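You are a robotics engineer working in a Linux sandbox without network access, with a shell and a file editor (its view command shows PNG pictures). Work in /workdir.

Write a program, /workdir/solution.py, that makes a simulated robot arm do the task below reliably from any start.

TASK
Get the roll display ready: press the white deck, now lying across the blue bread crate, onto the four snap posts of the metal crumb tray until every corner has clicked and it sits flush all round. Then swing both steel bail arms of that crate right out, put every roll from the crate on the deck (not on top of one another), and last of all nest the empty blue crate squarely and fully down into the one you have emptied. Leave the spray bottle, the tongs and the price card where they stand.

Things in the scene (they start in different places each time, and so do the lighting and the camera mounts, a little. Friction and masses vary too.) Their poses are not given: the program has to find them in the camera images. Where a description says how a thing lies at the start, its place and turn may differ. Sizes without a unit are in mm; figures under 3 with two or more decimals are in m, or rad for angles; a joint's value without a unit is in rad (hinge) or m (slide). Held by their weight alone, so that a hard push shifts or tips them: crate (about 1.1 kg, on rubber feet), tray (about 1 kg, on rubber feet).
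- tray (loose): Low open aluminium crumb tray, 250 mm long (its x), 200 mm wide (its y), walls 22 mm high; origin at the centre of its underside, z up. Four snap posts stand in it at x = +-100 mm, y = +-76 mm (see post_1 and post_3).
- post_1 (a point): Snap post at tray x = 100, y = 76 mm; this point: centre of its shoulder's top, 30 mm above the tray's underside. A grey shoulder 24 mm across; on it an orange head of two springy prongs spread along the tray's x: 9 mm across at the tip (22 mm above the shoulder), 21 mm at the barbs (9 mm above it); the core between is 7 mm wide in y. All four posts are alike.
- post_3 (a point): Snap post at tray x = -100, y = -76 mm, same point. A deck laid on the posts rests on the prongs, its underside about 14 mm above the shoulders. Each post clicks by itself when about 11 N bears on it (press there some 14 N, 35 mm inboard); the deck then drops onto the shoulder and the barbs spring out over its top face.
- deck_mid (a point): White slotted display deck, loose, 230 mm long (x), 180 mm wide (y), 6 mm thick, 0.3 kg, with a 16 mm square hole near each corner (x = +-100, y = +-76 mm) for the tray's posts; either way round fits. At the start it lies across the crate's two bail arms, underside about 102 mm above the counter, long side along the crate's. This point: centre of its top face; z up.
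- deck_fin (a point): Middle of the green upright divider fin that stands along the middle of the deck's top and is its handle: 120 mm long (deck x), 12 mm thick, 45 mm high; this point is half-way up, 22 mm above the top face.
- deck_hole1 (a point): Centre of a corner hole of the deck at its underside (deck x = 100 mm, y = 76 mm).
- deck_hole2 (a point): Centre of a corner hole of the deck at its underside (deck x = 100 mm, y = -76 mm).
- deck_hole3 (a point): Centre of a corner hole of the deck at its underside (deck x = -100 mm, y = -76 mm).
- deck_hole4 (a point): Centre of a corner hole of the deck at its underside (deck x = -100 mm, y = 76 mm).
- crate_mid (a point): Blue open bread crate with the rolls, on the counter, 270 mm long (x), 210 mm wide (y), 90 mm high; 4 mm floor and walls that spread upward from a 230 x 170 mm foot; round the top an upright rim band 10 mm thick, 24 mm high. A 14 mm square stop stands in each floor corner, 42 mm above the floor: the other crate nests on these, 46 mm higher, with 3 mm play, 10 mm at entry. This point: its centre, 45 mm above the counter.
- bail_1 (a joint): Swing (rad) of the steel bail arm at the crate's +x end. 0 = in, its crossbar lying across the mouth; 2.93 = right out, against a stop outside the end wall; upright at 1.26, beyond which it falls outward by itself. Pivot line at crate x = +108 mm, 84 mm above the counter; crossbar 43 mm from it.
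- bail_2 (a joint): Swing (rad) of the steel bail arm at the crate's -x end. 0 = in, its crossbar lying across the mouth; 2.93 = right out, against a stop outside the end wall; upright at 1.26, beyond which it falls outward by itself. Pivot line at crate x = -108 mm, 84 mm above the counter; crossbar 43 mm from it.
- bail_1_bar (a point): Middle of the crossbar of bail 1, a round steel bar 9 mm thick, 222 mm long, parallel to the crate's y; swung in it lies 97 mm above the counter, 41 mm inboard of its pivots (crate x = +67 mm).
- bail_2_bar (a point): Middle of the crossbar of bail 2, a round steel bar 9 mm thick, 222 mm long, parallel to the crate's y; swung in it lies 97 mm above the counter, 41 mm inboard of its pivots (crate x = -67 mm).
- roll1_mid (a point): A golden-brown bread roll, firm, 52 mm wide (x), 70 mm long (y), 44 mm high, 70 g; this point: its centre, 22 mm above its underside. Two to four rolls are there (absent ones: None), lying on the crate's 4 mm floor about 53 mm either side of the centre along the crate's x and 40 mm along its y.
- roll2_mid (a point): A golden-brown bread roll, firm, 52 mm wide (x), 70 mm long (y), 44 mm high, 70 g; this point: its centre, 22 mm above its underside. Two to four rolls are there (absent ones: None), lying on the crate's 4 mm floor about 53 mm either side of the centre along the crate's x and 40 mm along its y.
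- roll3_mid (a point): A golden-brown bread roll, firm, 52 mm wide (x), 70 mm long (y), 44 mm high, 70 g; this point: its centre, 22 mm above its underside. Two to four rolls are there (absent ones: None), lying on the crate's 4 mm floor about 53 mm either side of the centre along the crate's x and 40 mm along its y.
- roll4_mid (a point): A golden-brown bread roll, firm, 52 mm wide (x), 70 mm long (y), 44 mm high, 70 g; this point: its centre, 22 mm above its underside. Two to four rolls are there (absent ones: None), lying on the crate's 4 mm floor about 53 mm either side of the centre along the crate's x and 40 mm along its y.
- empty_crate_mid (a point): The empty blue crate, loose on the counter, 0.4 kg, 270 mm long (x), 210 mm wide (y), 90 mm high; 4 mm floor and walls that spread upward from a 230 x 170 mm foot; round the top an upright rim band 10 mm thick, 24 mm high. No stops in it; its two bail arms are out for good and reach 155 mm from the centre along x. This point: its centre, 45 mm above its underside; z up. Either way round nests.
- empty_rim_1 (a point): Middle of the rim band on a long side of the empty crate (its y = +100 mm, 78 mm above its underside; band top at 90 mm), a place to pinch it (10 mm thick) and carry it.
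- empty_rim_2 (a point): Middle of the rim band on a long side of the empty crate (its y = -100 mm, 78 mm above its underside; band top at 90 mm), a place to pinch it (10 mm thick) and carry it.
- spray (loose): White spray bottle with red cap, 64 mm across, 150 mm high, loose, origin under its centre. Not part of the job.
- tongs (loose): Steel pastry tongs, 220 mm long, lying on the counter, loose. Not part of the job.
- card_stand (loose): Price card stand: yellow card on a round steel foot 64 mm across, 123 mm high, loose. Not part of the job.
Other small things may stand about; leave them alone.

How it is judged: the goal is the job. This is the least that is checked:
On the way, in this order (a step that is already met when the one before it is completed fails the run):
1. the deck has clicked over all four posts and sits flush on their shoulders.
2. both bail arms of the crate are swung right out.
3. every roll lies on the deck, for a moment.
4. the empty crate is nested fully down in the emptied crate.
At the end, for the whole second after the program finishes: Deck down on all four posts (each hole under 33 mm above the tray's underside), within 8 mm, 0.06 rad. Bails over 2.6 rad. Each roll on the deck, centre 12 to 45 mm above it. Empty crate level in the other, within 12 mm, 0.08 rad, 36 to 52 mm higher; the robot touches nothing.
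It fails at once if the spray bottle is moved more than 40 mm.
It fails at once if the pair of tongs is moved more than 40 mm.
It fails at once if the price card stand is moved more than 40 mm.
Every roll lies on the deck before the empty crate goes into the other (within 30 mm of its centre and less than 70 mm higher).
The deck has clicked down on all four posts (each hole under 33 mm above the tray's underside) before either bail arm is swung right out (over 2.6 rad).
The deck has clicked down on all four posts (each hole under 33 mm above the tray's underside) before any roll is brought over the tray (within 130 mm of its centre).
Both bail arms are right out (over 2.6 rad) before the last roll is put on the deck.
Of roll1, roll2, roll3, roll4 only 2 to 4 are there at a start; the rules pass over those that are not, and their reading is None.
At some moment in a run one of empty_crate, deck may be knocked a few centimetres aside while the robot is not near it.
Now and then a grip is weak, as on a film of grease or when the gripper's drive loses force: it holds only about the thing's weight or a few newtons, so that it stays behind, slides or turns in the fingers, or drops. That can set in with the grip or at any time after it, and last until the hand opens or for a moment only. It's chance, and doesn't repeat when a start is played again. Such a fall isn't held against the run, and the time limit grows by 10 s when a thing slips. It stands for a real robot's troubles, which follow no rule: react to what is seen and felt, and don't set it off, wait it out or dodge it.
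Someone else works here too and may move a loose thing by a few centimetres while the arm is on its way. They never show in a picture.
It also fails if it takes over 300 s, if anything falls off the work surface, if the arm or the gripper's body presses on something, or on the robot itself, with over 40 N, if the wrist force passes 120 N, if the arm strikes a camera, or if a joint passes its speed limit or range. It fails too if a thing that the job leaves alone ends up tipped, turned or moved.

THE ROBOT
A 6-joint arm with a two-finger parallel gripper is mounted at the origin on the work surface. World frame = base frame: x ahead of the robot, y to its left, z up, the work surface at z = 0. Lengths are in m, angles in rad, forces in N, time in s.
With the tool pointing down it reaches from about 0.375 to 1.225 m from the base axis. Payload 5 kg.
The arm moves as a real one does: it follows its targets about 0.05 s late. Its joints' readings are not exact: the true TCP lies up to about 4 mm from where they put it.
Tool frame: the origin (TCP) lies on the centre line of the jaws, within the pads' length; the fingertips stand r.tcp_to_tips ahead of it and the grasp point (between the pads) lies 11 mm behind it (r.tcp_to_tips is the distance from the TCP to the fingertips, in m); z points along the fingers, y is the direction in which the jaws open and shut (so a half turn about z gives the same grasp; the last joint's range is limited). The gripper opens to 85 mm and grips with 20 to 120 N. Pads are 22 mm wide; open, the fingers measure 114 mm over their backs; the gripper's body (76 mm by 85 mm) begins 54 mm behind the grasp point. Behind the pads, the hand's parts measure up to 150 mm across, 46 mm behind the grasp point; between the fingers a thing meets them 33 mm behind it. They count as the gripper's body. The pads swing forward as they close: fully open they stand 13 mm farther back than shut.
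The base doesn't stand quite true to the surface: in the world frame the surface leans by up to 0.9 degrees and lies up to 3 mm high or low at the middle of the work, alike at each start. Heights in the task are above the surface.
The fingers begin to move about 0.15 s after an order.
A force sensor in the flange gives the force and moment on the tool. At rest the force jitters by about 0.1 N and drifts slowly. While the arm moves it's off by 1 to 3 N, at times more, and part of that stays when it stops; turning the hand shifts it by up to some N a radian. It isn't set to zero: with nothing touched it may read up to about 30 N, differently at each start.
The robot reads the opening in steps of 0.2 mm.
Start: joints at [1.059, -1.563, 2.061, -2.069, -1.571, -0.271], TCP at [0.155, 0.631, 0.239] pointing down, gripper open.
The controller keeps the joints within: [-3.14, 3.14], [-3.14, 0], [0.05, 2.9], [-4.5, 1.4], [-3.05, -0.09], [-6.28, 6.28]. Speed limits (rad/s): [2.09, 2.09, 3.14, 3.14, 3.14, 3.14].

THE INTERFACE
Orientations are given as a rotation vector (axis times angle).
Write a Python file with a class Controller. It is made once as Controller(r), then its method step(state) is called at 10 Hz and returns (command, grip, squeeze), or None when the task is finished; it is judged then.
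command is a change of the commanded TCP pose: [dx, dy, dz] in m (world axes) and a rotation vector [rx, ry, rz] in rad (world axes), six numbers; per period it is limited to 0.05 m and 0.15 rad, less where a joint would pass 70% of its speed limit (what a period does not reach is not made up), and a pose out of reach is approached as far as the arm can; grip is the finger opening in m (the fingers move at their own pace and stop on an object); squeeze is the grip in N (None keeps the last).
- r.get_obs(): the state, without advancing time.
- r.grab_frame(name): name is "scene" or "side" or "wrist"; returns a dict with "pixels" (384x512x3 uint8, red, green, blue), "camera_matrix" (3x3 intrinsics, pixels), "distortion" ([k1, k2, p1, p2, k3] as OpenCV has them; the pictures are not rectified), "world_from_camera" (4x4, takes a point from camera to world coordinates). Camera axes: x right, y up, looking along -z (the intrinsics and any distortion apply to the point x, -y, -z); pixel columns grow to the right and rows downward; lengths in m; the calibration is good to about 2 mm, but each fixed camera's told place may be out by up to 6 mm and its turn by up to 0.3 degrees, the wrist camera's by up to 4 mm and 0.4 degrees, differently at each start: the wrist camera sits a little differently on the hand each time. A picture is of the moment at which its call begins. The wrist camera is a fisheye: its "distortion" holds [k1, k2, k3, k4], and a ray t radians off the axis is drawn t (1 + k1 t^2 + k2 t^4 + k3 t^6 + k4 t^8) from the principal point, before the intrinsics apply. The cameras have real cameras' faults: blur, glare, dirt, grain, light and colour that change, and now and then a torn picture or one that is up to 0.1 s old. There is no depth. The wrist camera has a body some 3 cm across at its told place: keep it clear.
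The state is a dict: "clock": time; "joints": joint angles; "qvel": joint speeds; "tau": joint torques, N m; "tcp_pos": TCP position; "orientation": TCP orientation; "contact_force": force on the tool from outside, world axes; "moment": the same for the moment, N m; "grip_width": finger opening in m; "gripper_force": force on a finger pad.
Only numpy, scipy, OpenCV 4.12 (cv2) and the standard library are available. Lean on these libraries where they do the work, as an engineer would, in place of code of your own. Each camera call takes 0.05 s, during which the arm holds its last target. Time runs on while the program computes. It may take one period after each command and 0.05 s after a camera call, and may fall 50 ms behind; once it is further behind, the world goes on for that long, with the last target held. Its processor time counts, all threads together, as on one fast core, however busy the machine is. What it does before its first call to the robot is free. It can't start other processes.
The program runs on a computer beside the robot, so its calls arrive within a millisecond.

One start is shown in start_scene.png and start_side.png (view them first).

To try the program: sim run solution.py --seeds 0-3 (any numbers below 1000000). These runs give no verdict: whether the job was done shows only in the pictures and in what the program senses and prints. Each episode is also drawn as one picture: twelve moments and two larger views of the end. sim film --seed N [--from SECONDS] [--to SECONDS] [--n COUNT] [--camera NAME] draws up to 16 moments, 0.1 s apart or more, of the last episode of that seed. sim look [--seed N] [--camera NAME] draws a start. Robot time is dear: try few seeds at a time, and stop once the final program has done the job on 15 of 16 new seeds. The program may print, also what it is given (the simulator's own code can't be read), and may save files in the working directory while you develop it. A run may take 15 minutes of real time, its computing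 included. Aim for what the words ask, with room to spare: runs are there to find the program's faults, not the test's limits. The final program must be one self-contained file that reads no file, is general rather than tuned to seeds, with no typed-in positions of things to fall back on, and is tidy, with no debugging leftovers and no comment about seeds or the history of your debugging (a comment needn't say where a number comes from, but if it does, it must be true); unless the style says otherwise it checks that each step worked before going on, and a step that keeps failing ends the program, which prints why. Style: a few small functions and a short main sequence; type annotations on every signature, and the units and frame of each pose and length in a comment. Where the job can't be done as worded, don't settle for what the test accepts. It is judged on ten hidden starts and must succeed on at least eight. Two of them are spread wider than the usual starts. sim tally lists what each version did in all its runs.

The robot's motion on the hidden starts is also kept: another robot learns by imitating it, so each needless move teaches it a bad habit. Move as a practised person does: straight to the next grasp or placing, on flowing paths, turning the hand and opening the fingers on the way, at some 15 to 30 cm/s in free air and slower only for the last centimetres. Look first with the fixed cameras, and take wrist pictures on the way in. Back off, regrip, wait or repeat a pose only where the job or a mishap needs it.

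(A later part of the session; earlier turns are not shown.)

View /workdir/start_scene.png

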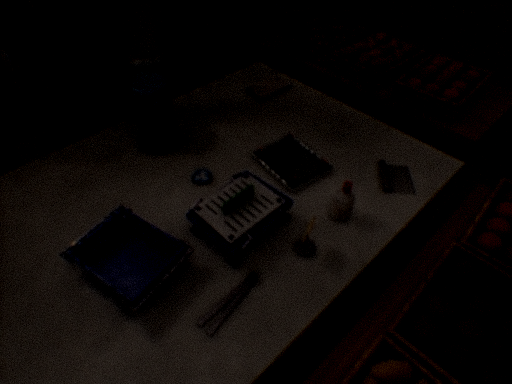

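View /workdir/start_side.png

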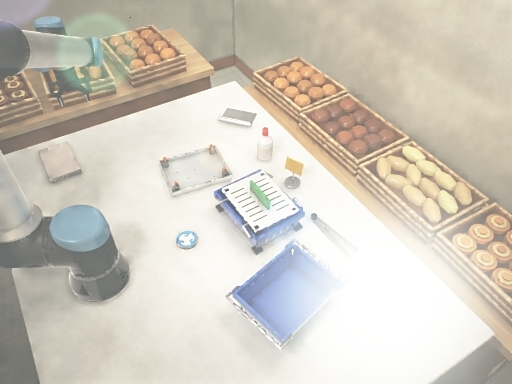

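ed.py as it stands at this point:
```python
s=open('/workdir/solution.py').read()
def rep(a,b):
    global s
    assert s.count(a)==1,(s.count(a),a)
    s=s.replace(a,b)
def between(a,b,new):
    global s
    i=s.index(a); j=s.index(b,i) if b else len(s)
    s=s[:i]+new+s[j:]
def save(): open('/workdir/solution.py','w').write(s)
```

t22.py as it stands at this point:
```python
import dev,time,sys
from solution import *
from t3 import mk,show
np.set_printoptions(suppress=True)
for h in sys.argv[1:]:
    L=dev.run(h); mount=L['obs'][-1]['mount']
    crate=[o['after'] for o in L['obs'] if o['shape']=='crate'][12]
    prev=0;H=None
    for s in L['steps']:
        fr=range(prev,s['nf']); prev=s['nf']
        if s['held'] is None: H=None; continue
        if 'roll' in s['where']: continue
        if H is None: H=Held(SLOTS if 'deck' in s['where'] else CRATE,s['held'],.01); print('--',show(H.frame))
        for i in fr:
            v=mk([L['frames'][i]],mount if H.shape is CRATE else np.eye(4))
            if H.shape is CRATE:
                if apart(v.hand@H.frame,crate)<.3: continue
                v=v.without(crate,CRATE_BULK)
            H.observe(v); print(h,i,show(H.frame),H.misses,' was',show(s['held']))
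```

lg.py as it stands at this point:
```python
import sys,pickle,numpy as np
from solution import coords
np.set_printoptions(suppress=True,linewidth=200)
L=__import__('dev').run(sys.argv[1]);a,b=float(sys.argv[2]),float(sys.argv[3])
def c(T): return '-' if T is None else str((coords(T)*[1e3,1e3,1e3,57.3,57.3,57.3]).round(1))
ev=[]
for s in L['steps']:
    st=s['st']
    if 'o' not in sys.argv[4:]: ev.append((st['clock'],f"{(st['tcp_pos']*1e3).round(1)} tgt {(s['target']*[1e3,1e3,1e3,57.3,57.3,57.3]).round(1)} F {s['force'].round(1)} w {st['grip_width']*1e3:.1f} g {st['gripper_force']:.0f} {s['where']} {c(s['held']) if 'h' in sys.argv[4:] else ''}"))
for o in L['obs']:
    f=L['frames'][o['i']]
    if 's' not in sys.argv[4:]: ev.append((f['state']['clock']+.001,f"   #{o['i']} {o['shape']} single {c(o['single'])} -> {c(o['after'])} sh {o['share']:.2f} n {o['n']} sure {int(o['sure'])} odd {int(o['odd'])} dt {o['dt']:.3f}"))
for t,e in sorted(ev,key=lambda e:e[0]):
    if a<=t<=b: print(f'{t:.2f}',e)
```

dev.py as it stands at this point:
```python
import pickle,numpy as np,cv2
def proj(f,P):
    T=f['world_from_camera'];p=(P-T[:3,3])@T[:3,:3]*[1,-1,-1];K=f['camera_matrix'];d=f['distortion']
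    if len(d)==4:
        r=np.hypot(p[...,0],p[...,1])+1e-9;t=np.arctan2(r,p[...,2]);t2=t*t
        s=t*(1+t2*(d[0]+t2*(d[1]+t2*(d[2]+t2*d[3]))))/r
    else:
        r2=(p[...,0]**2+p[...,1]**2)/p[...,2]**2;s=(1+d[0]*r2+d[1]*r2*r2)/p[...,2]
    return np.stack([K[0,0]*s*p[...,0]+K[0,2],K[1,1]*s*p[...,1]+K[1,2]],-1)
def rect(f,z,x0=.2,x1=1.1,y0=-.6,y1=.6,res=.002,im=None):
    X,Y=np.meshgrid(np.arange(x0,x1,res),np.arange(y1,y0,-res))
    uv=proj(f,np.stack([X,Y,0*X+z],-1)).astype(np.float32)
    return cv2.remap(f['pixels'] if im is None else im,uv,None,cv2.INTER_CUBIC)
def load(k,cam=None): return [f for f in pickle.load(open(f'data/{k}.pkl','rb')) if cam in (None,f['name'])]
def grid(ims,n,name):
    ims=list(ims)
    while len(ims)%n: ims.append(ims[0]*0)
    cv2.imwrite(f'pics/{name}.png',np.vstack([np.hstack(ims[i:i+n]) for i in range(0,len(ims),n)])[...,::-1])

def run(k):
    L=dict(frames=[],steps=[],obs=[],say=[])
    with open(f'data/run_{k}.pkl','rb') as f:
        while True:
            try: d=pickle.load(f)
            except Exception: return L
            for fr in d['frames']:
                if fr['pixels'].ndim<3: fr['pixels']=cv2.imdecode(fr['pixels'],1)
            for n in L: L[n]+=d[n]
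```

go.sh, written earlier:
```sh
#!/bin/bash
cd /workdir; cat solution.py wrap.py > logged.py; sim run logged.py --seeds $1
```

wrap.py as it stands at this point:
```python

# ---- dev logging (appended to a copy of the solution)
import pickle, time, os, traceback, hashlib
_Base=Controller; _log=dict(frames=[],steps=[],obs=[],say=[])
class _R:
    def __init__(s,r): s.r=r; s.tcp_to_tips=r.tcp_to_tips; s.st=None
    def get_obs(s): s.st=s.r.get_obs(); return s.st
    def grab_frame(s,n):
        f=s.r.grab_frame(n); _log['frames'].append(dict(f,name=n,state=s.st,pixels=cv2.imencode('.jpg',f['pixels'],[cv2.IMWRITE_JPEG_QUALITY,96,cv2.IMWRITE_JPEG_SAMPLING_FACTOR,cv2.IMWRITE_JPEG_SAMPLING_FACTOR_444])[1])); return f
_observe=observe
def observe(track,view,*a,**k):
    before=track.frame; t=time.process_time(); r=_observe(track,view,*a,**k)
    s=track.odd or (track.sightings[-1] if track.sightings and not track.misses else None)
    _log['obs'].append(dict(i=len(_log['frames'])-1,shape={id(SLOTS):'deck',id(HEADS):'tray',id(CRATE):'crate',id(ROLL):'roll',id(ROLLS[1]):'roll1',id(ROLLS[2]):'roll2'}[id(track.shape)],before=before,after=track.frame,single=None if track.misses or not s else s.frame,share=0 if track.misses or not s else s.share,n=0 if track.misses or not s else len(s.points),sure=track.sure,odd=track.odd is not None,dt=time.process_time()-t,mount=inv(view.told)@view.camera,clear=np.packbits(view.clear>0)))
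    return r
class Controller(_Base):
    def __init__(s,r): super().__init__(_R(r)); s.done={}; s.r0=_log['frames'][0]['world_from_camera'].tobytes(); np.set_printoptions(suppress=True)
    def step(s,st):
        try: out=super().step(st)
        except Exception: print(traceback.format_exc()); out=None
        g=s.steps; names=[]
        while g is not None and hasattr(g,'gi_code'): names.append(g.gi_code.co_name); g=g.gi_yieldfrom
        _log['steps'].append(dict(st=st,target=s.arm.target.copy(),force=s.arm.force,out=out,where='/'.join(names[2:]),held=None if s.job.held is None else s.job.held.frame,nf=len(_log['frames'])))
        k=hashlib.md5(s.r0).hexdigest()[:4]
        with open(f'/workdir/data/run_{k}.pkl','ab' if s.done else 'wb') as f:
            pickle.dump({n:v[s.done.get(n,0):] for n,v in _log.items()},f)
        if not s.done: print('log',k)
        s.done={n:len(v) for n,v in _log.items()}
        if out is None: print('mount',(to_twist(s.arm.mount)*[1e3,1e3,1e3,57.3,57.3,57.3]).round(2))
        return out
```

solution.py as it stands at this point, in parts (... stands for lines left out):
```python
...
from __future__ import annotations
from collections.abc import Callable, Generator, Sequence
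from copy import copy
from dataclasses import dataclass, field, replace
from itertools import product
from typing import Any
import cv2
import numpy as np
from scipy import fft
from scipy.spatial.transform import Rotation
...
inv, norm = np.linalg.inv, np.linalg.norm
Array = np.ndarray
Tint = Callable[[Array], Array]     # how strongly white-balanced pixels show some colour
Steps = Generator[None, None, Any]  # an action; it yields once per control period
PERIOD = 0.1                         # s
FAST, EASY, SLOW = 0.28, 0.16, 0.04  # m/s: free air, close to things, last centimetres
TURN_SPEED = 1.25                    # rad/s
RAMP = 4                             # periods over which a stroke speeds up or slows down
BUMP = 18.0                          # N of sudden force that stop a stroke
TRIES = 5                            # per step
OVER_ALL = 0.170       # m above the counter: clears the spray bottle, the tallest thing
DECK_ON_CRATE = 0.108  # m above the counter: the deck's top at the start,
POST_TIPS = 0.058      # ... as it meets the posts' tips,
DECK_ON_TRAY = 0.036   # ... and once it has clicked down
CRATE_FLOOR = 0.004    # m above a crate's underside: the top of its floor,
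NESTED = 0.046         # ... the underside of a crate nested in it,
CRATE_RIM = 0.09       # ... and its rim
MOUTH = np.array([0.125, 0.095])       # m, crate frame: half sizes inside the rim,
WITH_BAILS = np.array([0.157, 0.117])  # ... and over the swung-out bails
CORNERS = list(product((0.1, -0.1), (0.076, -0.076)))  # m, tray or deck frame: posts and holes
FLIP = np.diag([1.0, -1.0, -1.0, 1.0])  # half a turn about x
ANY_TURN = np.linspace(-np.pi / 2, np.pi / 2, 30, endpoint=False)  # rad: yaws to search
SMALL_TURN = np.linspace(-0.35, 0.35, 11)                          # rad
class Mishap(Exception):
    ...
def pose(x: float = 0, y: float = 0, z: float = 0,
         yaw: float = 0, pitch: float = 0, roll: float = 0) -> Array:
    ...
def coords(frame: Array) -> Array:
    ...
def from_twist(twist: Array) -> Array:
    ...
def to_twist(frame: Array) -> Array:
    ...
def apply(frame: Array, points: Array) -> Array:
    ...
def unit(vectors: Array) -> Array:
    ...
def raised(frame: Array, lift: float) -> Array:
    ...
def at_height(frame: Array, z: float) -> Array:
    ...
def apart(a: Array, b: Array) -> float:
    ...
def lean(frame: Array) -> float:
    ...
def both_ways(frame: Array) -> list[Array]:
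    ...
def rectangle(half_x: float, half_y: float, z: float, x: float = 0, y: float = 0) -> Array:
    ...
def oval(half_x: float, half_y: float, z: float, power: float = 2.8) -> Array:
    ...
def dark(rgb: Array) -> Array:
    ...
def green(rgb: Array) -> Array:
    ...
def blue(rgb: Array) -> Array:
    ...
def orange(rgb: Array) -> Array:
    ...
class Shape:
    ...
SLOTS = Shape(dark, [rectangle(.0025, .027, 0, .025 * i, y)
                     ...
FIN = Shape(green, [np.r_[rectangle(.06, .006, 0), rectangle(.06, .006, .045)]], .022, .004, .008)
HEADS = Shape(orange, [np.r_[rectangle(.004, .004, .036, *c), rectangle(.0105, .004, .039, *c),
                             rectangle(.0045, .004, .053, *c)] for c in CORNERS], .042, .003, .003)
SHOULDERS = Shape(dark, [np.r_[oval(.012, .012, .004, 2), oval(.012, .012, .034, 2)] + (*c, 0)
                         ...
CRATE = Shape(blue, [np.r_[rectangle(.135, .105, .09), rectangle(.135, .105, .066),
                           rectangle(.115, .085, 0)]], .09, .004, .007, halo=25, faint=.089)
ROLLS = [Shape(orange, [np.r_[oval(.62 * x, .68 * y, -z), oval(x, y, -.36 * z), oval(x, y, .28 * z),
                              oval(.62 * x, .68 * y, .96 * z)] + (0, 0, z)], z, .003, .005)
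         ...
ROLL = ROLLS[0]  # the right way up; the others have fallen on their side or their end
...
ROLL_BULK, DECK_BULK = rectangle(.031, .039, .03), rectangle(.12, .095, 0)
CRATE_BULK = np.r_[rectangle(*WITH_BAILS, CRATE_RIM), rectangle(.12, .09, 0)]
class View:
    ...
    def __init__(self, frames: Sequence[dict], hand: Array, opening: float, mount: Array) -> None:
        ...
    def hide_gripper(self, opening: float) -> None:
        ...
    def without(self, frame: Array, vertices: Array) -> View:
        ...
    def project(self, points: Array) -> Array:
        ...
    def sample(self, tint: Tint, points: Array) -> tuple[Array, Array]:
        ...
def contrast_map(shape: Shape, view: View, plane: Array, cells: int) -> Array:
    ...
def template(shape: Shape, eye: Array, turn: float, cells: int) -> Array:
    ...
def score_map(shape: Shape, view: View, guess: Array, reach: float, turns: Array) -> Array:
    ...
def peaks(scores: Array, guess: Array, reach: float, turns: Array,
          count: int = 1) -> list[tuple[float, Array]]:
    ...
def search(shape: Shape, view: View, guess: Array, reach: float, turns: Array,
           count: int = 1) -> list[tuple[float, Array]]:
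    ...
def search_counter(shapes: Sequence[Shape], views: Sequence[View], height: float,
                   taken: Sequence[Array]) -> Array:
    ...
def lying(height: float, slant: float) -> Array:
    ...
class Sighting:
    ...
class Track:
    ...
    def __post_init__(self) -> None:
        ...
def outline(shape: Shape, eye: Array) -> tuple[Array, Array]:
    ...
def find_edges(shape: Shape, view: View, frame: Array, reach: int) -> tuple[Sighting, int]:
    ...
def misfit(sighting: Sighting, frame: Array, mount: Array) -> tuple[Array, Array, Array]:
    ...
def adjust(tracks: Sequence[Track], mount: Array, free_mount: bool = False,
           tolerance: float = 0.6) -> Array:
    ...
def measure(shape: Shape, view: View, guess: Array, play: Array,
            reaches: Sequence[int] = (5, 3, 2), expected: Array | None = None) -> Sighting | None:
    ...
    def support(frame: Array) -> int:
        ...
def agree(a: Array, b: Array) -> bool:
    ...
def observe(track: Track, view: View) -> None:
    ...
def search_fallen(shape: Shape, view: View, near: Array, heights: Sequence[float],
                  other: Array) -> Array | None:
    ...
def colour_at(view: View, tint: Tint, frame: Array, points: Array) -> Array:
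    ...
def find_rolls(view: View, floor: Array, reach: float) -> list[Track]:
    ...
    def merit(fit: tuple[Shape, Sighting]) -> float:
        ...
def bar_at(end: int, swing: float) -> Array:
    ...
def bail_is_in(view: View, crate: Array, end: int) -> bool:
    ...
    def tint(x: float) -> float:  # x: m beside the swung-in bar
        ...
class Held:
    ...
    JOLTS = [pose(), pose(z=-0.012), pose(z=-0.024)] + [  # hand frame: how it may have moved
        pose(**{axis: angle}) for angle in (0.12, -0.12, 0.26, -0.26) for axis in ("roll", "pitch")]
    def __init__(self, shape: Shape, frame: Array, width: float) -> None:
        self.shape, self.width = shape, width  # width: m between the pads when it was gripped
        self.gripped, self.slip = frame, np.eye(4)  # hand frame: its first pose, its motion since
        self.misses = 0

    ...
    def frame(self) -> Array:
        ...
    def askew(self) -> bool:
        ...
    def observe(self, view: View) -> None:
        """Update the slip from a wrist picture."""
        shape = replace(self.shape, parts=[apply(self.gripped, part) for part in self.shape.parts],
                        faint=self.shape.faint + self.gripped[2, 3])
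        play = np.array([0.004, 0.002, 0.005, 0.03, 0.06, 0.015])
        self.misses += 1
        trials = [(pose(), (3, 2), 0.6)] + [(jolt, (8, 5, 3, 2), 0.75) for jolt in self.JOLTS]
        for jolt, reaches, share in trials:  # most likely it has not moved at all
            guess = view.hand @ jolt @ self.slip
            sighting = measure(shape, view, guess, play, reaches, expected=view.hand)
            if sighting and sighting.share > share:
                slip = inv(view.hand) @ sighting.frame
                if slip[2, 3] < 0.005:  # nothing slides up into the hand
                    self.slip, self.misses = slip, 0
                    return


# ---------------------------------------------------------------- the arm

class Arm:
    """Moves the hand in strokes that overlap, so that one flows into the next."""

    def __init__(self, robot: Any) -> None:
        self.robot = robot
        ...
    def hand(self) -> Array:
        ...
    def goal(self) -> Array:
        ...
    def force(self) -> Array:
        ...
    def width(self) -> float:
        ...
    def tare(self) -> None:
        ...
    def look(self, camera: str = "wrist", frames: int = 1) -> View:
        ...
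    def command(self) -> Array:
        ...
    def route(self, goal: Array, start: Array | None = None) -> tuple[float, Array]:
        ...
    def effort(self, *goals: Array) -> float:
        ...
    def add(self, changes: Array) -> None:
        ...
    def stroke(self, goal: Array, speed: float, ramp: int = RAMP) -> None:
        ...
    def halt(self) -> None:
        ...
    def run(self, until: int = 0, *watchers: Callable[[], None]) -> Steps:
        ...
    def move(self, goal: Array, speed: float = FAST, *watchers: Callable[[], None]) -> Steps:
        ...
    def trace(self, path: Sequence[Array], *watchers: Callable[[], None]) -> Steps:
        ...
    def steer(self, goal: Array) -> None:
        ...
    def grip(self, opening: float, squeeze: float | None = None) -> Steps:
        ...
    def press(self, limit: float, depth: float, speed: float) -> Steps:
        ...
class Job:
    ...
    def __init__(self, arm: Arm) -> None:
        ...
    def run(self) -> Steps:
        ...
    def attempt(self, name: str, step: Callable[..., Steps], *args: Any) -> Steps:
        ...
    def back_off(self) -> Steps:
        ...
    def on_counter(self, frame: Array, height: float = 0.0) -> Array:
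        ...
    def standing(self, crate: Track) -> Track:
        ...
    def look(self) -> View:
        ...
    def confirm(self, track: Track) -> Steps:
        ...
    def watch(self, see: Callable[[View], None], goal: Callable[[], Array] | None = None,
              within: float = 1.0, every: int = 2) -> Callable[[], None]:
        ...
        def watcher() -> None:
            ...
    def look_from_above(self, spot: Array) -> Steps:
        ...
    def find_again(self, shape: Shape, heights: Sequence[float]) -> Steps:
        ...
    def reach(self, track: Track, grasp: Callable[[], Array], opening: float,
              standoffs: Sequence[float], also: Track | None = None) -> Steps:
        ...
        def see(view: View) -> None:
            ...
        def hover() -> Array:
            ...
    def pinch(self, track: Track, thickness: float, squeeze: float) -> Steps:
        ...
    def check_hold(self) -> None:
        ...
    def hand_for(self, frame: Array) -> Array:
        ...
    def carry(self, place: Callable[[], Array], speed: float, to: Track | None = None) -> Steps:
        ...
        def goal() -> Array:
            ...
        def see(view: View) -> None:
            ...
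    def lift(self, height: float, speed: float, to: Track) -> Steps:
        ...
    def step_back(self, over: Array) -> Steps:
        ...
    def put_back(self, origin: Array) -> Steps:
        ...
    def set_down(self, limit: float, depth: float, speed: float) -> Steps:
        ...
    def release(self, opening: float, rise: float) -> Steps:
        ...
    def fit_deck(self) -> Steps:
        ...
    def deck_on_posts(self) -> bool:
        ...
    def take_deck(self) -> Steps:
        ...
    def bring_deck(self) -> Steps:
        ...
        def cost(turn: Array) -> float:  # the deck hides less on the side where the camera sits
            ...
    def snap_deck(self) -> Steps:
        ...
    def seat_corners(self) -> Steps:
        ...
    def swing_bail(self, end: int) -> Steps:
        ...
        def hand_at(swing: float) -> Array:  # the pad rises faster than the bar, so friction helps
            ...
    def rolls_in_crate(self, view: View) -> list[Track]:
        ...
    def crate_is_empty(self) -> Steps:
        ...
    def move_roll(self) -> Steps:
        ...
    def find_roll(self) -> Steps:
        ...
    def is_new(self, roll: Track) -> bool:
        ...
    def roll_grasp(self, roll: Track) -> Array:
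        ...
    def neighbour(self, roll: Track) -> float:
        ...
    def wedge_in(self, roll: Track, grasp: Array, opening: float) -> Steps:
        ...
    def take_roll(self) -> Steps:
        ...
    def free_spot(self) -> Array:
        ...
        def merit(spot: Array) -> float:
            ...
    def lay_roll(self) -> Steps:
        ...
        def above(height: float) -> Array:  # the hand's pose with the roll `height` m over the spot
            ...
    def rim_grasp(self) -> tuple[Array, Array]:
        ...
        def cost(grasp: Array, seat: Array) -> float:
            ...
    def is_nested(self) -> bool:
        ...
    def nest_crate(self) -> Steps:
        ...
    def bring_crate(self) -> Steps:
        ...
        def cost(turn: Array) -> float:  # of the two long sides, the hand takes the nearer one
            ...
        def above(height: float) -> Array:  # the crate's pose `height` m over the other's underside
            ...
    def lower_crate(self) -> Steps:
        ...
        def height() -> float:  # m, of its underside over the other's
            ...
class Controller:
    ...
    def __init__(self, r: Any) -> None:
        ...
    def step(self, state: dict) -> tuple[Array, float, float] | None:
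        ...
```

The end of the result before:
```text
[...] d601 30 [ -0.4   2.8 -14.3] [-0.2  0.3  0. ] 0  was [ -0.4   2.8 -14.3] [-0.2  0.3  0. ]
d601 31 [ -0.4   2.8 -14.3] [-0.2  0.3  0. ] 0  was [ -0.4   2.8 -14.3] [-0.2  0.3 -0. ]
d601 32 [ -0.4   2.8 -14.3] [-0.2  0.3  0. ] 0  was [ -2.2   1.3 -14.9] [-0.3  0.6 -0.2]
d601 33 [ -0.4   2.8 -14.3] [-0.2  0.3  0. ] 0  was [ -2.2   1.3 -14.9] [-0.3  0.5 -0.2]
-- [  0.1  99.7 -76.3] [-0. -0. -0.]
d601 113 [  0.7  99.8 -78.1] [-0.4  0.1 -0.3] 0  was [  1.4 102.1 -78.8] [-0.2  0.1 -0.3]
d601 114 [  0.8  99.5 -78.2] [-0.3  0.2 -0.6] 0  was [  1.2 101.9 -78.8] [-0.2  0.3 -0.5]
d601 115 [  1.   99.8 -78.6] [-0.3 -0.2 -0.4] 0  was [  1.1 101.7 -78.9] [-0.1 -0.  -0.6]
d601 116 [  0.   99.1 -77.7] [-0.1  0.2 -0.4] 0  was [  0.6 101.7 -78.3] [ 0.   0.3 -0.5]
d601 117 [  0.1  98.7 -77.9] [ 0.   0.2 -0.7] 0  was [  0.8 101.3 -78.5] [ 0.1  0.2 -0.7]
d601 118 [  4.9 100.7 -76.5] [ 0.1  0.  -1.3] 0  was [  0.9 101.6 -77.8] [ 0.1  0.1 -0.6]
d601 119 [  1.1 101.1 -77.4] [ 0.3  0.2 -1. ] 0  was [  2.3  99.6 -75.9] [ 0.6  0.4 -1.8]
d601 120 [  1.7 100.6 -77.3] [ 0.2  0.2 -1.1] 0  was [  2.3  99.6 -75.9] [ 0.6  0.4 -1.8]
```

```bash
cd /workdir && cat > e3.py <<'E'
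from ed import *
between('''            if sighting and sighting.share > share:
                slip =''','''# ---------------------------------------------------------------- the arm''','''            slip = inv(view.hand) @ sighting.frame if sighting and sighting.share > share else None
            if slip is not None and slip[2, 3] < 0.005:  # nothing slides up into the hand
                if agree(slip, self.slip) or agree(slip, self.last):
                    self.slip, self.misses = slip, 0
                self.last = slip
                return


''')
rep('''        """Update the slip from a wrist picture."""''','''        """Update the slip from a wrist picture; a jump counts once two pictures have shown it."""''')
rep('''        self.gripped, self.slip = frame, np.eye(4)  # hand frame: its first pose, its motion since
        self.misses = 0
''','''        self.gripped = frame   # hand frame: its pose when it was gripped,
        self.slip = np.eye(4)  # ... its motion since,
        self.last = np.eye(4)  # ... and that motion by the last picture alone
        self.misses = 0        # pictures in a row that did not confirm its pose
''')
save()
E
python3 e3.py; python3 t22.py 60c6 | sed -n 18,24p; awk 'length>100{print FNR": "$0}' solution.py; sed -i 's/observe(track,view,\*a,\*\*k)$/observe(track,view,*a,**k)/' wrap.py; ./go.sh 202,208-214 | grep -v "drawn\|mount"
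```

```text
60c6 30 [ -0.3   2.1 -14.5] [-179.9   -0.5    0.3] 0  was [ -0.3   2.1 -14.6] [-179.9   -0.6    0.3]
60c6 31 [ -0.3   2.1 -14.6] [-179.9   -0.5    0.3] 0  was [ -0.3   2.1 -14.6] [-179.9   -0.6    0.3]
60c6 32 [ -0.3   2.1 -14.6] [-179.9   -0.5    0.3] 1  was [ -0.2  14.4 -14. ] [179.9   0.4  -0.9]
60c6 33 [ -0.3   2.1 -14.6] [-179.9   -0.6    0.3] 0  was [ -0.3   2.1 -14.6] [-179.9   -0.6    0.3]
60c6 34 [ -0.3   2.1 -14.6] [-179.9   -0.5    0.3] 0  was [ -0.3   2.1 -14.6] [-179.9   -0.5    0.3]
60c6 35 [ -0.3   2.1 -14.6] [-179.9   -0.5    0.3] 0  was [  1.7   1.  -15. ] [-179.9   -0.7    0.4]
60c6 36 [ -0.3   2.1 -14.6] [-180.    -0.6    0.3] 0  was [  1.6   1.  -15. ] [-179.9   -0.7    0.3]
seed 202: ran (50.58 s, 0.53 s of it while the program computed)
  peaks (forces smoothed over 0.04 s; joint_speed as a share of its limit): {'wrist_N': 58.74, 'joint_speed': 0.52}; upsets: ['empty_crate knocked at 36.0 s']
  printed:
    log 60c6
seed 208: ran (64.03 s, 0.73 s of it while the program computed)
  peaks (forces smoothed over 0.04 s; joint_speed as a share of its limit): {'wrist_N': 56.38, 'joint_speed': 0.57}; upsets: ['empty_crate knocked at 33.4 s']
  printed:
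    log 0627
seed 209: ran (60.03 s, 0.48 s of it while the program computed)
  peaks (forces smoothed over 0.04 s; joint_speed as a share of its limit): {'wrist_N': 57.55, 'joint_speed': 0.56}
  printed:
    log 0b6e
    48.2 s, trying to nest the empty crate: the hand ran into something
seed 210: ran (55.56 s, 0.51 s of it while the program computed)
  peaks (forces smoothed over 0.04 s; joint_speed as a share of its limit): {'wrist_N': 55.4, 'joint_speed': 0.54}; upsets: ['tray was moved 23 mm at 8.5 s', 'empty_crate knocked at 45.2 s']
  printed:
    log 2009
    10.4 s, trying to fit the deck: the deck sits on the posts' tips
seed 211: ran (56.74 s, 0.69 s of it while the program computed)
  peaks (forces smoothed over 0.04 s; joint_speed as a share of its limit): {'wrist_N': 53.37, 'joint_speed': 0.54}; upsets: ['tray was moved 22 mm at 9.3 s', 'deck knocked at 30.0 s']
  printed:
    log e018
    10.9 s, trying to fit the deck: the deck sits on the posts' tips
seed 212: ran (23.15 s, 0.35 s of it while the program computed)
  peaks (forces smoothed over 0.04 s; joint_speed as a share of its limit): {'wrist_N': 7.26, 'joint_speed': 0.28}
  printed:
    log ec1f
    8.1 s, trying to fit the deck: the tray's posts were not seen
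    11.4 s, trying to fit the deck: the tray's posts were not seen
    14.8 s, trying to fit the deck: the tray's posts were not seen
    18.2 s, trying to fit the deck: the tray's posts were not seen
    21.6 s, trying to fit the deck: the tray's posts were not seen
    Stopping: could not fit the deck in 5 tries
seed 213: ran (83.38 s, 0.33 s of it while the program computed)
  peaks (forces smoothed over 0.04 s; joint_speed as a share of its limit): {'wrist_N': 55.48, 'joint_speed': 0.52}
  printed:
    log d837
    51.9 s, trying to nest the empty crate: the crate is not squarely down
    59.1 s, trying to nest the empty crate: the crate is not squarely down
    67.0 s, trying to nest the empty crate: the crate is not squarely down
    74.5 s, trying to nest the empty crate: the crate is not squarely down
    81.6 s, trying to nest the empty crate: the crate is not squarely down
    Stopping: could not nest the empty crate in 5 tries
seed 214: ran (48.67 s, 0.42 s of it while the program computed)
  peaks (forces smoothed over 0.04 s; joint_speed as a share of its limit): {'wrist_N': 54.01, 'joint_speed': 0.53}; upsets: ['tray was moved 24 mm at 8.2 s', 'deck knocked at 23.3 s']
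  printed:
    log b9a7
8 run
```

```bash
cd /workdir && python3 lg.py ec1f 0 9 o | ./sq | grep tray | cut -c1-200; echo; python3 lg.py d837 44 60 h | ./sq | cut -c1-200 | awk '/#/||NR%3==0'; echo; python3 lg.py 0b6e 46.5 49 h| ./sq | cut -c1-200; python3 - <<'E'
import dev,cv2,numpy as np
L=dev.run('ec1f'); F=L['frames']; dev.grid([F[i]['pixels'] for i in (0,3,10,16,22,30)],3,'a')
E
```

View /workdir/pics/a.png

```text
4.10 #11 tray - -> [822. 231. 0. -42. 0. 0.] sh 0.00 n 0 sure 0 odd 0
4.35 #12 tray - -> [822. 231. 0. -42. 0. 0.] sh 0.00 n 0 sure 0 odd 0
5.80 #13 tray - -> [822. 231. 0. -42. 0. 0.] sh 0.00 n 0 sure 0 odd 0
6.05 #14 tray - -> [822. 231. 0. -42. 0. 0.] sh 0.00 n 0 sure 0 odd 0
6.30 #15 tray - -> [822. 231. 0. -42. 0. 0.] sh 0.00 n 0 sure 0 odd 0
6.45 #16 tray - -> [822. 231. 0. -42. 0. 0.] sh 0.00 n 0 sure 0 odd 0
6.60 #17 tray - -> [822. 231. 0. -42. 0. 0.] sh 0.00 n 0 sure 0 odd 0
6.75 #18 tray - -> [822. 231. 0. -42. 0. 0.] sh 0.00 n 0 sure 0 odd 0
6.90 #19 tray - -> [822. 231. 0. -42. 0. 0.] sh 0.00 n 0 sure 0 odd 0
7.05 #20 tray - -> [822. 231. 0. -42. 0. 0.] sh 0.00 n 0 sure 0 odd 0
7.20 #21 tray - -> [822. 231. 0. -42. 0. 0.] sh 0.00 n 0 sure 0 odd 0
7.35 #22 tray - -> [822. 231. 0. -42. 0. 0.] sh 0.00 n 0 sure 0 odd 0
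7.50 #23 tray - -> [822. 231. 0. -42. 0. 0.] sh 0.00 n 0 sure 0 odd 0
7.65 #24 tray - -> [822. 231. 0. -42. 0. 0.] sh 0.00 n 0 sure 0 odd 0
7.80 #25 tray - -> [822. 231. 0. -42. 0. 0.] sh 0.00 n 0 sure 0 odd 0

44.03 #92 crate [522.9 -321.3 -1.3 9.7 -0.3 0.4] -> [525.4 -313.3 -0.6 9.4 -0.2 0.4] sh 1.00 n 101 sure 0 odd 1
44.18 [516.8 -188.9 196.4] tgt [509.7 -209. 196.8 9.6 -0.3 0.4] F [5.3 5.4 0.6] w 40.0 g 0 /reach -
44.18 #93 crate [525.1 -311.6 -0.3 9.8 -0.3 0.4] -> [525.4 -311.4 0.7 9.8 -0.5 0.3] sh 1.00 n 96 sure 1 odd 0
44.33 #94 crate [525.2 -311.6 -0.3 9.9 -0.3 0.4] -> [525.5 -311.4 0.7 9.8 -0.5 0.3] sh 1.00 n 96 sure 1 odd 0
44.48 #95 crate [525.2 -311.4 -0. 9.9 -0.3 0.4] -> [525.5 -311.3 0.7 9.8 -0.5 0.3] sh 0.96 n 107 sure 1 odd 0
44.63 [507.1 -214.5 190.5] tgt [507. -214.1 177.3 9.8 -0.5 0.3] F [4.2 3.7 1.8] w 40.0 g 0 /reach/move/run -
44.73 #96 crate [525.2 -311.4 -0.1 9.9 -0.3 0.4] -> [525.5 -311.3 0.7 9.9 -0.5 0.3] sh 0.98 n 107 sure 1 odd 0
44.88 [507.3 -214.2 170.2] tgt [507.2 -213.9 150.6 9.8 -0.5 0.3] F [5.6 2.9 1.6] w 40.0 g 0 /reach/move/run -
44.98 #97 crate [525. -311.4 -0.1 9.8 -0.2 0.4] -> [525.4 -311.4 0.6 9.8 -0.5 0.3] sh 1.00 n 105 sure 1 odd 0
45.13 [507.4 -214. 143.4] tgt [507.4 -213.7 124.7 9.9 -0.5 0.3] F [4.5 4.1 1.8] w 40.0 g 0 /reach/move/run -
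45.43 [507.5 -213.6 107. ] tgt [507.6 -213.4 92.1 9.8 -0.5 0.3] F [5.9 3.1 0.3] w 40.0 g 0 /reach/move/run -
45.73 [507.6 -213.3 81.7] tgt [507.7 -213.3 77.1 9.8 -0.5 0.3] F [4.5 4. 0.5] w 40.0 g 0 /pinch/grip -
46.03 [507.7 -213.3 77. ] tgt [507.7 -213.3 77.1 9.8 -0.5 0.3] F [5. 3.2 0.7] w 19.3 g 0 /pinch/grip -
46.33 [507.4 -213.1 80.2] tgt [507.7 -213.3 96.3 9.8 -0.5 0.3] F [4.6 3.7 -4.1] w 8.0 g 98 /bring_crate/lift/move/run [-1.1 -99.1 -77.3 -0.5 -0.1 1. ]
46.33 #98 crate [569.5 15.2 2. 88.1 -0.4 -0.2] -> [569.5 15.2 2. 88.1 -0.4 -0.2] sh 0.61 n 101 sure 0 odd 0
46.58 [507.2 -212.9 105.9] tgt [507.7 -213.3 141.3 9.8 -0.5 0.3] F [4.8 3.2 -4.2] w 8.0 g 98 /bring_crate/lift/move/run [-1.2 -99. -77.4 -0.4 0. 1.1]
46.58 #99 crate [569.7 17.2 2.1 88.1 -0.4 -0.2] -> [569.6 16.4 2. 88.1 -0.3 -0.2] sh 0.62 n 110 sure 1 odd 0
46.83 [507.5 -213.1 154.6] tgt [507.7 -213.3 192.6 9.8 -0.5 0.3] F [5.6 4.6 -3.6] w 8.0 g 98 /bring_crate/lift/move/run [-1.2 -99. -77.1 -0.4 0. 1.1]
46.83 #100 crate [569.5 18.4 2.4 88.1 -0.4 -0.2] -> [569.6 18. 2. 88.1 -0.3 -0.2] sh 0.85 n 144 sure 1 odd 0
47.08 [507.5 -213.1 205.9] tgt [506.8 -208.1 237.3 11.6 -0.5 0.3] F [5.3 3.1 -3.9] w 8.0 g 98 /bring_crate/carry/move/run [-1.2 -99.3 -77.6 -0.3 0. 0.7]
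47.08 #101 crate [569.5 19. 1.5 88.1 -0.4 -0.2] -> [569.6 19.1 1.5 88.1 -0.2 -0.2] sh 0.93 n 131 sure 1 odd 0
47.23 #102 crate [569.4 20.8 2.5 88. -0.4 -0.1] -> [569.6 19.8 1.4 88.1 -0.2 -0.3] sh 0.93 n 126 sure 1 odd 0
47.48 #103 crate [568.5 23.5 0.9 88.1 -0.4 -0.1] -> [569.6 20.6 1.2 88.1 -0.2 -0.3] sh 0.96 n 102 sure 1 odd 0
47.73 #104 crate [567.8 17.5 0.4 88.2 -0.4 -0. ] -> [569.6 20.5 1.2 88.1 -0.2 -0.3] sh 0.81 n 78 sure 1 odd 0
47.98 #105 crate [569.5 14.6 3.3 88.4 -0.5 -0. ] -> [569.5 19.8 1.5 88.1 -0.2 -0.3] sh 1.00 n 55 sure 1 odd 0
48.23 #106 crate - -> [569.5 19.8 1.5 88.1 -0.2 -0.3] sh 0.00 n 0 sure 0 odd 0
48.63 [472.2 -5.3 244.9] tgt [469.3 12.3 235.5 86.4 -0.8 -1.3] F [0.6 -0.2 -2.2] w 8.0 g 98 /bring_crate/carry/move/run [-1.8 -98.6 -76.6 -0.6 0.5 1.3]
49.03 [468.5 17.8 216.6] tgt [468.5 17.8 195.7 88.2 -0.8 -1.3] F [-0.7 -0.6 -2.8] w 8.0 g 98 /bring_crate/carry/move/run [-1.8 -98.6 -76.6 -0.6 0.5 1.3]
49.38 [468. 18. 180.5] tgt [468.5 17.9 174.1 88.2 -0.8 -1.3] F [-0.3 -0. -4.1] w 8.0 g 98 /lower_crate/set_down/run [-1.8 -98.6 -76.6 -0.6 0.5 1.3]
49.68 [468.1 18. 168.8] tgt [468.5 17.9 164.5 88.2 -0.8 -1.3] F [-0.1 0.9 0.9] w 8.0 g 98 /lower_crate/set_down/press [-1.8 -98.6 -76.6 -0.6 0.5 1.3]
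49.98 [468.1 18. 159.2] tgt [468.5 17.9 152.1 88.2 -0.8 -1.3] F [-0.2 0.8 0.4] w 8.0 g 98 /lower_crate/press [-1.8 -98.6 -76.6 -0.6 0.5 1.3]
50.28 [468.1 18. 142.5] tgt [468.5 17.9 134.1 88.2 -0.8 -1.3] F [-0.2 1. 0.1] w 8.0 g 98 /lower_crate/press [-1.8 -98.6 -76.6 -0.6 0.5 1.3]
50.58 [467.9 18.1 126.6] tgt [468.5 17.9 124.5 88.2 -0.8 -1.3] F [-0.7 1.3 0. ] w 8.0 g 98 /lower_crate/press [-1.8 -98.6 -76.6 -0.6 0.5 1.3]
50.88 [469.2 17.6 124. ] tgt [468.7 17.8 123.8 88.2 -0.8 -1.4] F [-2.6 1.6 12.8] w 8.0 g 100 /lower_crate/release/grip -
51.18 [468.5 17.8 126.9] tgt [468.7 17.8 142.6 88.2 -0.8 -1.4] F [-0.4 0.8 3.7] w 29.9 g 0 /lower_crate/release/move/run -
51.48 [468.6 17.8 174.5] tgt [468.7 17.8 205.1 88.2 -0.8 -1.4] F [-0.8 0.7 4.1] w 29.9 g 0 /run -
51.78 [469. 17.7 221.5] tgt [468.7 17.8 223.8 88.2 -0.8 -1.4] F [-0.2 0.3 4.7] w 29.9 g 0 /confirm -
51.78 #111 crate [567.5 14.8 45. 88.1 2. 0.6] -> [567.5 14.8 45. 88.1 2. 0.6] sh 0.91 n 104 sure 0 odd 0
51.93 #112 crate [567.5 14.4 45.1 88.1 2.1 0.6] -> [567.5 14.7 45. 88.1 2. 0.6] sh 0.92 n 104 sure 1 odd 0
52.28 [468.9 17.7 224.1] tgt [468.9 17.7 224.1 88.2 -0.8 -1.4] F [0. 1.1 4.2] w 41.8 g 0 back_off -
52.48 #113 crate [566.9 13.9 45.5 88. 2.2 1.1] -> [567.2 14.3 45.4 88.1 2.1 0.8] sh 0.94 n 106 sure 1 odd 0
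52.63 #114 crate [566.5 13.5 45.7 88.1 2.2 1.3] -> [566.8 14. 45.9 88.1 2.1 1.1] sh 0.94 n 106 sure 1 odd 0
52.78 [469.7 22.1 231.8] tgt [470.2 24.3 231.2 88.1 2.1 1. ] F [0.3 0. 4.4] w 40.0 g 0 /reach/move/run -
52.88 #115 crate [567.1 13.8 45.4 88.1 2.3 1. ] -> [566.8 13.9 46. 88.1 2.2 1.1] sh 0.93 n 105 sure 1 odd 0
53.03 [470.5 24.2 227.3] tgt [470.1 23.6 215.7 88.1 2.2 1.1] F [0.4 1.2 5. ] w 40.0 g 0 /reach/move/run -
53.13 #116 crate [567.1 13.4 45.9 88.1 2.2 1.1] -> [566.8 13.8 46. 88.1 2.2 1.1] sh 0.93 n 105 sure 1 odd 0
53.28 [470.2 23.4 211.5] tgt [469.8 23. 199.8 88.1 2.2 1.1] F [-0.3 0.5 4.6] w 40.0 g 0 /reach/move/run -
53.38 #117 crate [566.8 13.2 46.7 88.1 2. 1.5] -> [566.9 13.7 45.9 88.1 2.2 1.1] sh 0.93 n 103 sure 1 odd 0
53.53 [470. 22.8 195.6] tgt [469.6 22.3 183.8 88.1 2.2 1.1] F [0.3 1. 4.7] w 40.0 g 0 /reach/move/run -
53.63 #118 crate [567.9 14.3 45.7 88.1 1.8 0.6] -> [567.1 13.9 45.9 88.1 2.2 0.9] sh 0.91 n 101 sure 1 odd 0
53.78 [469.8 22.1 179.5] tgt [469.4 21.7 168.7 88.1 2.2 1. ] F [-0.4 0.5 5.1] w 40.0 g 0 /reach/move/run -
54.08 [469.1 21.5 160.1] tgt [469.1 21.2 154.4 88.1 2.2 0.9] F [0.9 0.8 4.3] w 40.0 g 0 /reach/move/run -
54.38 [469. 21. 148.7] tgt [468.9 20.8 143.5 88.1 2.2 0.9] F [0.2 0.9 4.8] w 40.0 g 0 /reach/move/run -
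54.68 [468.8 20.6 137.8] tgt [468.7 20.4 132.6 88.1 2.2 0.9] F [-0.5 1.4 4.9] w 40.0 g 0 /reach/move/run -
54.98 [468.6 20.3 127.4] tgt [468.5 20.1 124.4 88.1 2.2 0.9] F [-0.5 1.3 4.9] w 40.0 g 0 /reach/run -
55.28 [468.5 20.1 123.4] tgt [468.5 20.1 123.5 88.1 2.2 0.9] F [-0.6 0.7 4.4] w 34.0 g 0 /pinch/grip -
55.58 [468.8 20. 123.8] tgt [468.5 20.1 126.9 88.1 2.2 0.9] F [-2.6 1.2 9.8] w 8.0 g 98 /bring_crate/lift/move/run [0.1 -99.7 -76.4 -0. -0. 0. ]
55.68 #119 crate - -> [568.9 14.5 1.7 87.6 -0.4 -0. ] sh 0.00 n 0 sure 0 odd 0
55.83 [468.2 20.2 130.2] tgt [468.5 20.1 143.9 88.1 2.2 0.9] F [2. 1.3 -0.9] w 8.0 g 98 /bring_crate/lift/move/run [0.1 -99.7 -76.4 -0. -0. 0. ]
55.93 #120 crate - -> [568.9 14.5 1.7 87.6 -0.4 -0. ] sh 0.00 n 0 sure 0 odd 0
56.08 [467.8 20.3 150.5] tgt [468.6 19.5 167.3 88. 1.5 0.7] F [-0.2 1.5 -1.3] w 8.0 g 98 /bring_crate/carry/move/run [0.1 -99.7 -76.4 -0. -0. 0. ]
56.43 [468.6 18.6 174.9] tgt [469. 17.6 176. 87.6 -0.3 -0.1] F [0.8 0.6 -0.1] w 8.0 g 98 /lower_crate/set_down/run [0.1 -99.7 -76.4 -0. -0. 0. ]
56.73 [468.7 17.7 170.7] tgt [469. 17.6 166.4 87.6 -0.3 -0.1] F [-0.5 0.1 -0.3] w 8.0 g 98 /lower_crate/set_down/press [0.1 -99.7 -76.4 -0. -0. 0. ]
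57.03 [468.6 17.7 161.1] tgt [469. 17.6 154. 87.6 -0.3 -0.1] F [-0.5 -0. -0.2] w 8.0 g 98 /lower_crate/press [0.1 -99.7 -76.4 -0. -0. 0. ]
57.33 [468.6 17.7 144.4] tgt [469. 17.6 136. 87.6 -0.3 -0.1] F [0. 0.2 -0.3] w 8.0 g 98 /lower_crate/press [0.1 -99.7 -76.4 -0. -0. 0. ]
57.63 [468.7 17.7 128.7] tgt [469. 17.6 126.4 87.6 -0.3 -0.1] F [0.8 0.5 0.5] w 8.0 g 98 /lower_crate/press [0.1 -99.7 -76.4 -0. -0. 0. ]
57.93 [469.5 17.7 124.6] tgt [469.5 17.7 124.6 87.6 -0.3 -0.2] F [-4.4 8.2 20.7] w 8.0 g 101 /lower_crate/release/grip -
58.23 [469.5 17.7 124.6] tgt [469.5 17.7 130.9 87.6 -0.3 -0.2] F [-0.1 0.8 4. ] w 28.7 g 0 /lower_crate/release/move/run -
58.53 [469.3 17.7 153.2] tgt [469.5 17.7 187.1 87.6 -0.3 -0.2] F [-0. -0.4 3.7] w 29.9 g 0 /lower_crate/release/move/run -
58.83 [469.8 17.6 213.1] tgt [469.5 17.7 224.6 87.6 -0.3 -0.2] F [-0. 0.5 3.9] w 29.9 g 0 /run -
58.93 #122 crate [567.7 11.9 44.9 87.8 2.1 0.5] -> [567.7 11.9 44.9 87.8 2.1 0.5] sh 0.92 n 101 sure 0 odd 0
59.08 [469.6 17.6 224.9] tgt [469.6 17.6 224.9 87.6 -0.3 -0.2] F [-0.1 -0.4 3.5] w 29.9 g 0 back_off/grip -
59.08 #123 crate [568.2 12. 44.5 87.7 2.2 0.1] -> [567.9 11.9 44.7 87.7 2.2 0.3] sh 0.93 n 100 sure 1 odd 0
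59.33 [469.6 17.6 224.9] tgt [469.6 17.6 224.9 87.6 -0.3 -0.2] F [-0.1 -0.2 3.7] w 35.9 g 0 back_off/grip -
59.63 [469.4 18.4 226.9] tgt [469.4 20.5 231.1 87.7 0.9 0. ] F [0.4 0.2 3.1] w 42.0 g 0 /reach/move/run -
59.63 #124 crate [568.2 12.2 44.1 87.7 2.1 0.1] -> [568. 12. 44.6 87.7 2.2 0.2] sh 0.94 n 106 sure 1 odd 0
59.78 #125 crate [568.2 12.1 44.3 87.7 2.3 0.1] -> [568. 12. 44.6 87.7 2.2 0.2] sh 0.93 n 106 sure 1 odd 0

46.53 [486.3 220.7 200.8] tgt [475.3 251.7 200.1 1.8 -0.1 0.2] F [1.2 3.3 0.3] w 40.0 g 0 /reach -
46.53 #99 crate [466.1 373.8 4. 2. 0. 0.2] -> [466.2 374.3 3. 1.8 -0.1 0.2] sh 1.00 n 105 sure 1 odd 0
46.68 [478.3 242.4 200.4] tgt [471. 266. 199.4 1.8 -0.1 0.2] F [1.3 2.2 0.9] w 40.0 g 0 /reach -
46.68 #100 crate [466.1 373.4 4.1 1.9 0. 0.2] -> [466.4 374.2 3.2 1.8 -0.2 0.2] sh 1.00 n 105 sure 1 odd 0
46.83 [473. 259.6 199.7] tgt [469. 273.4 195.9 1.8 -0.2 0.1] F [1.6 3.2 -0.3] w 40.0 g 0 /reach/move/run -
46.83 #101 crate [466.2 373.1 4.4 2. 0. 0.2] -> [466.5 373.9 3.5 1.8 -0.2 0.1] sh 0.99 n 104 sure 1 odd 0
46.98 [470. 270.2 197.7] tgt [469. 273.4 189.3 1.8 -0.2 0.1] F [1.2 2.8 1.1] w 40.0 g 0 /reach/move/run -
46.98 #102 crate [466. 372.8 4.7 2. 0. 0.2] -> [466.5 373.6 3.7 1.8 -0.2 0.1] sh 1.00 n 88 sure 1 odd 0
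47.13 [469.1 273.6 192.5] tgt [469. 273.4 179.4 1.8 -0.2 0.1] F [0.3 4.2 1.4] w 40.0 g 0 /reach/move/run -
47.23 [469.2 273.5 184.1] tgt [469.1 273.3 166.2 1.8 -0.2 0.1] F [1.4 4.8 1.3] w 40.0 g 0 /reach/move/run -
47.23 #103 crate [466. 372.7 4.5 1.9 0.1 0.2] -> [466.5 373.4 4. 1.8 -0.2 0.1] sh 1.00 n 88 sure 1 odd 0
47.38 [469.3 273.4 172.4] tgt [469.1 273.2 153. 1.8 -0.2 0.1] F [1.1 3.9 1.8] w 40.0 g 0 /reach/move/run -
47.48 [469.2 273.3 159.1] tgt [469.1 273.2 139.7 1.8 -0.2 0.1] F [0.9 3.6 0.7] w 40.0 g 0 /reach/move/run -
47.48 #104 crate [466.1 373.3 3.8 1.9 0.1 0.2] -> [466.5 373.4 3.9 1.8 -0.2 0.1] sh 1.00 n 85 sure 1 odd 0
47.63 [469.3 273.3 145.8] tgt [469.2 273.2 127.2 1.8 -0.2 0.1] F [1.8 4.1 0.9] w 40.0 g 0 /reach/move/run -
47.73 [469.2 273.2 132.9] tgt [469.2 273.2 115.6 1.8 -0.2 0.1] F [1. 3.6 0.8] w 40.0 g 0 /reach/move/run -
47.83 [469.2 273.2 120.8] tgt [469.3 273.3 104.7 1.8 -0.2 0.1] F [1.6 4.4 1.2] w 40.0 g 0 /reach/move/run -
47.93 [469.3 273.3 109.6] tgt [469.3 273.3 94.7 1.8 -0.2 0.1] F [0.5 3.5 0.4] w 40.0 g 0 /reach/move/run -
48.03 [469.3 273.3 99.2] tgt [469.3 273.3 87.2 1.8 -0.2 0.1] F [1.2 3.1 0.5] w 40.0 g 0 /reach/run -
48.13 [469.3 273.3 90.5] tgt [469.3 273.3 82.2 1.8 -0.2 0.1] F [1.5 7.1 11.6] w 40.0 g 4 /reach/run -
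48.23 [470.6 273.9 85.6] tgt [470.6 273.9 85.6 1.8 -0.4 0.2] F [-11.5 13.7 45.3] w 40.0 g 23 back_off/grip -
48.33 [471.2 274.7 85.6] tgt [470.6 273.9 85.6 1.8 -0.4 0.2] F [-13.3 11.4 34.8] w 40.0 g 19 back_off/grip -
48.43 [471.2 274.7 86.6] tgt [470.6 273.9 85.6 1.8 -0.4 0.2] F [-1.2 12.7 11.5] w 45.9 g 11 back_off/grip -
48.53 [470.8 274.2 86. ] tgt [470.6 273.9 89.2 1.8 -0.4 0.2] F [2. 8.8 3.7] w 51.9 g 6 back_off -
48.63 [470.5 274.1 87.5] tgt [470.6 273.9 96.3 1.8 -0.4 0.2] F [1.7 7.4 -0.9] w 51.9 g 2 back_off -
48.73 [470.4 274. 92.9] tgt [470.6 273.9 107.1 1.8 -0.4 0.2] F [1.8 6.1 -1.1] w 51.9 g 1 back_off -
48.83 [470.4 273.9 101.9] tgt [470.6 273.9 121.4 1.8 -0.4 0.2] F [1.3 3.5 0.7] w 52.1 g 0 back_off -
48.93 [470.5 273.9 114.6] tgt [470.6 273.9 135.7 1.8 -0.4 0.2] F [1.9 4.3 -0.2] w 52.1 g 0 back_off -
```

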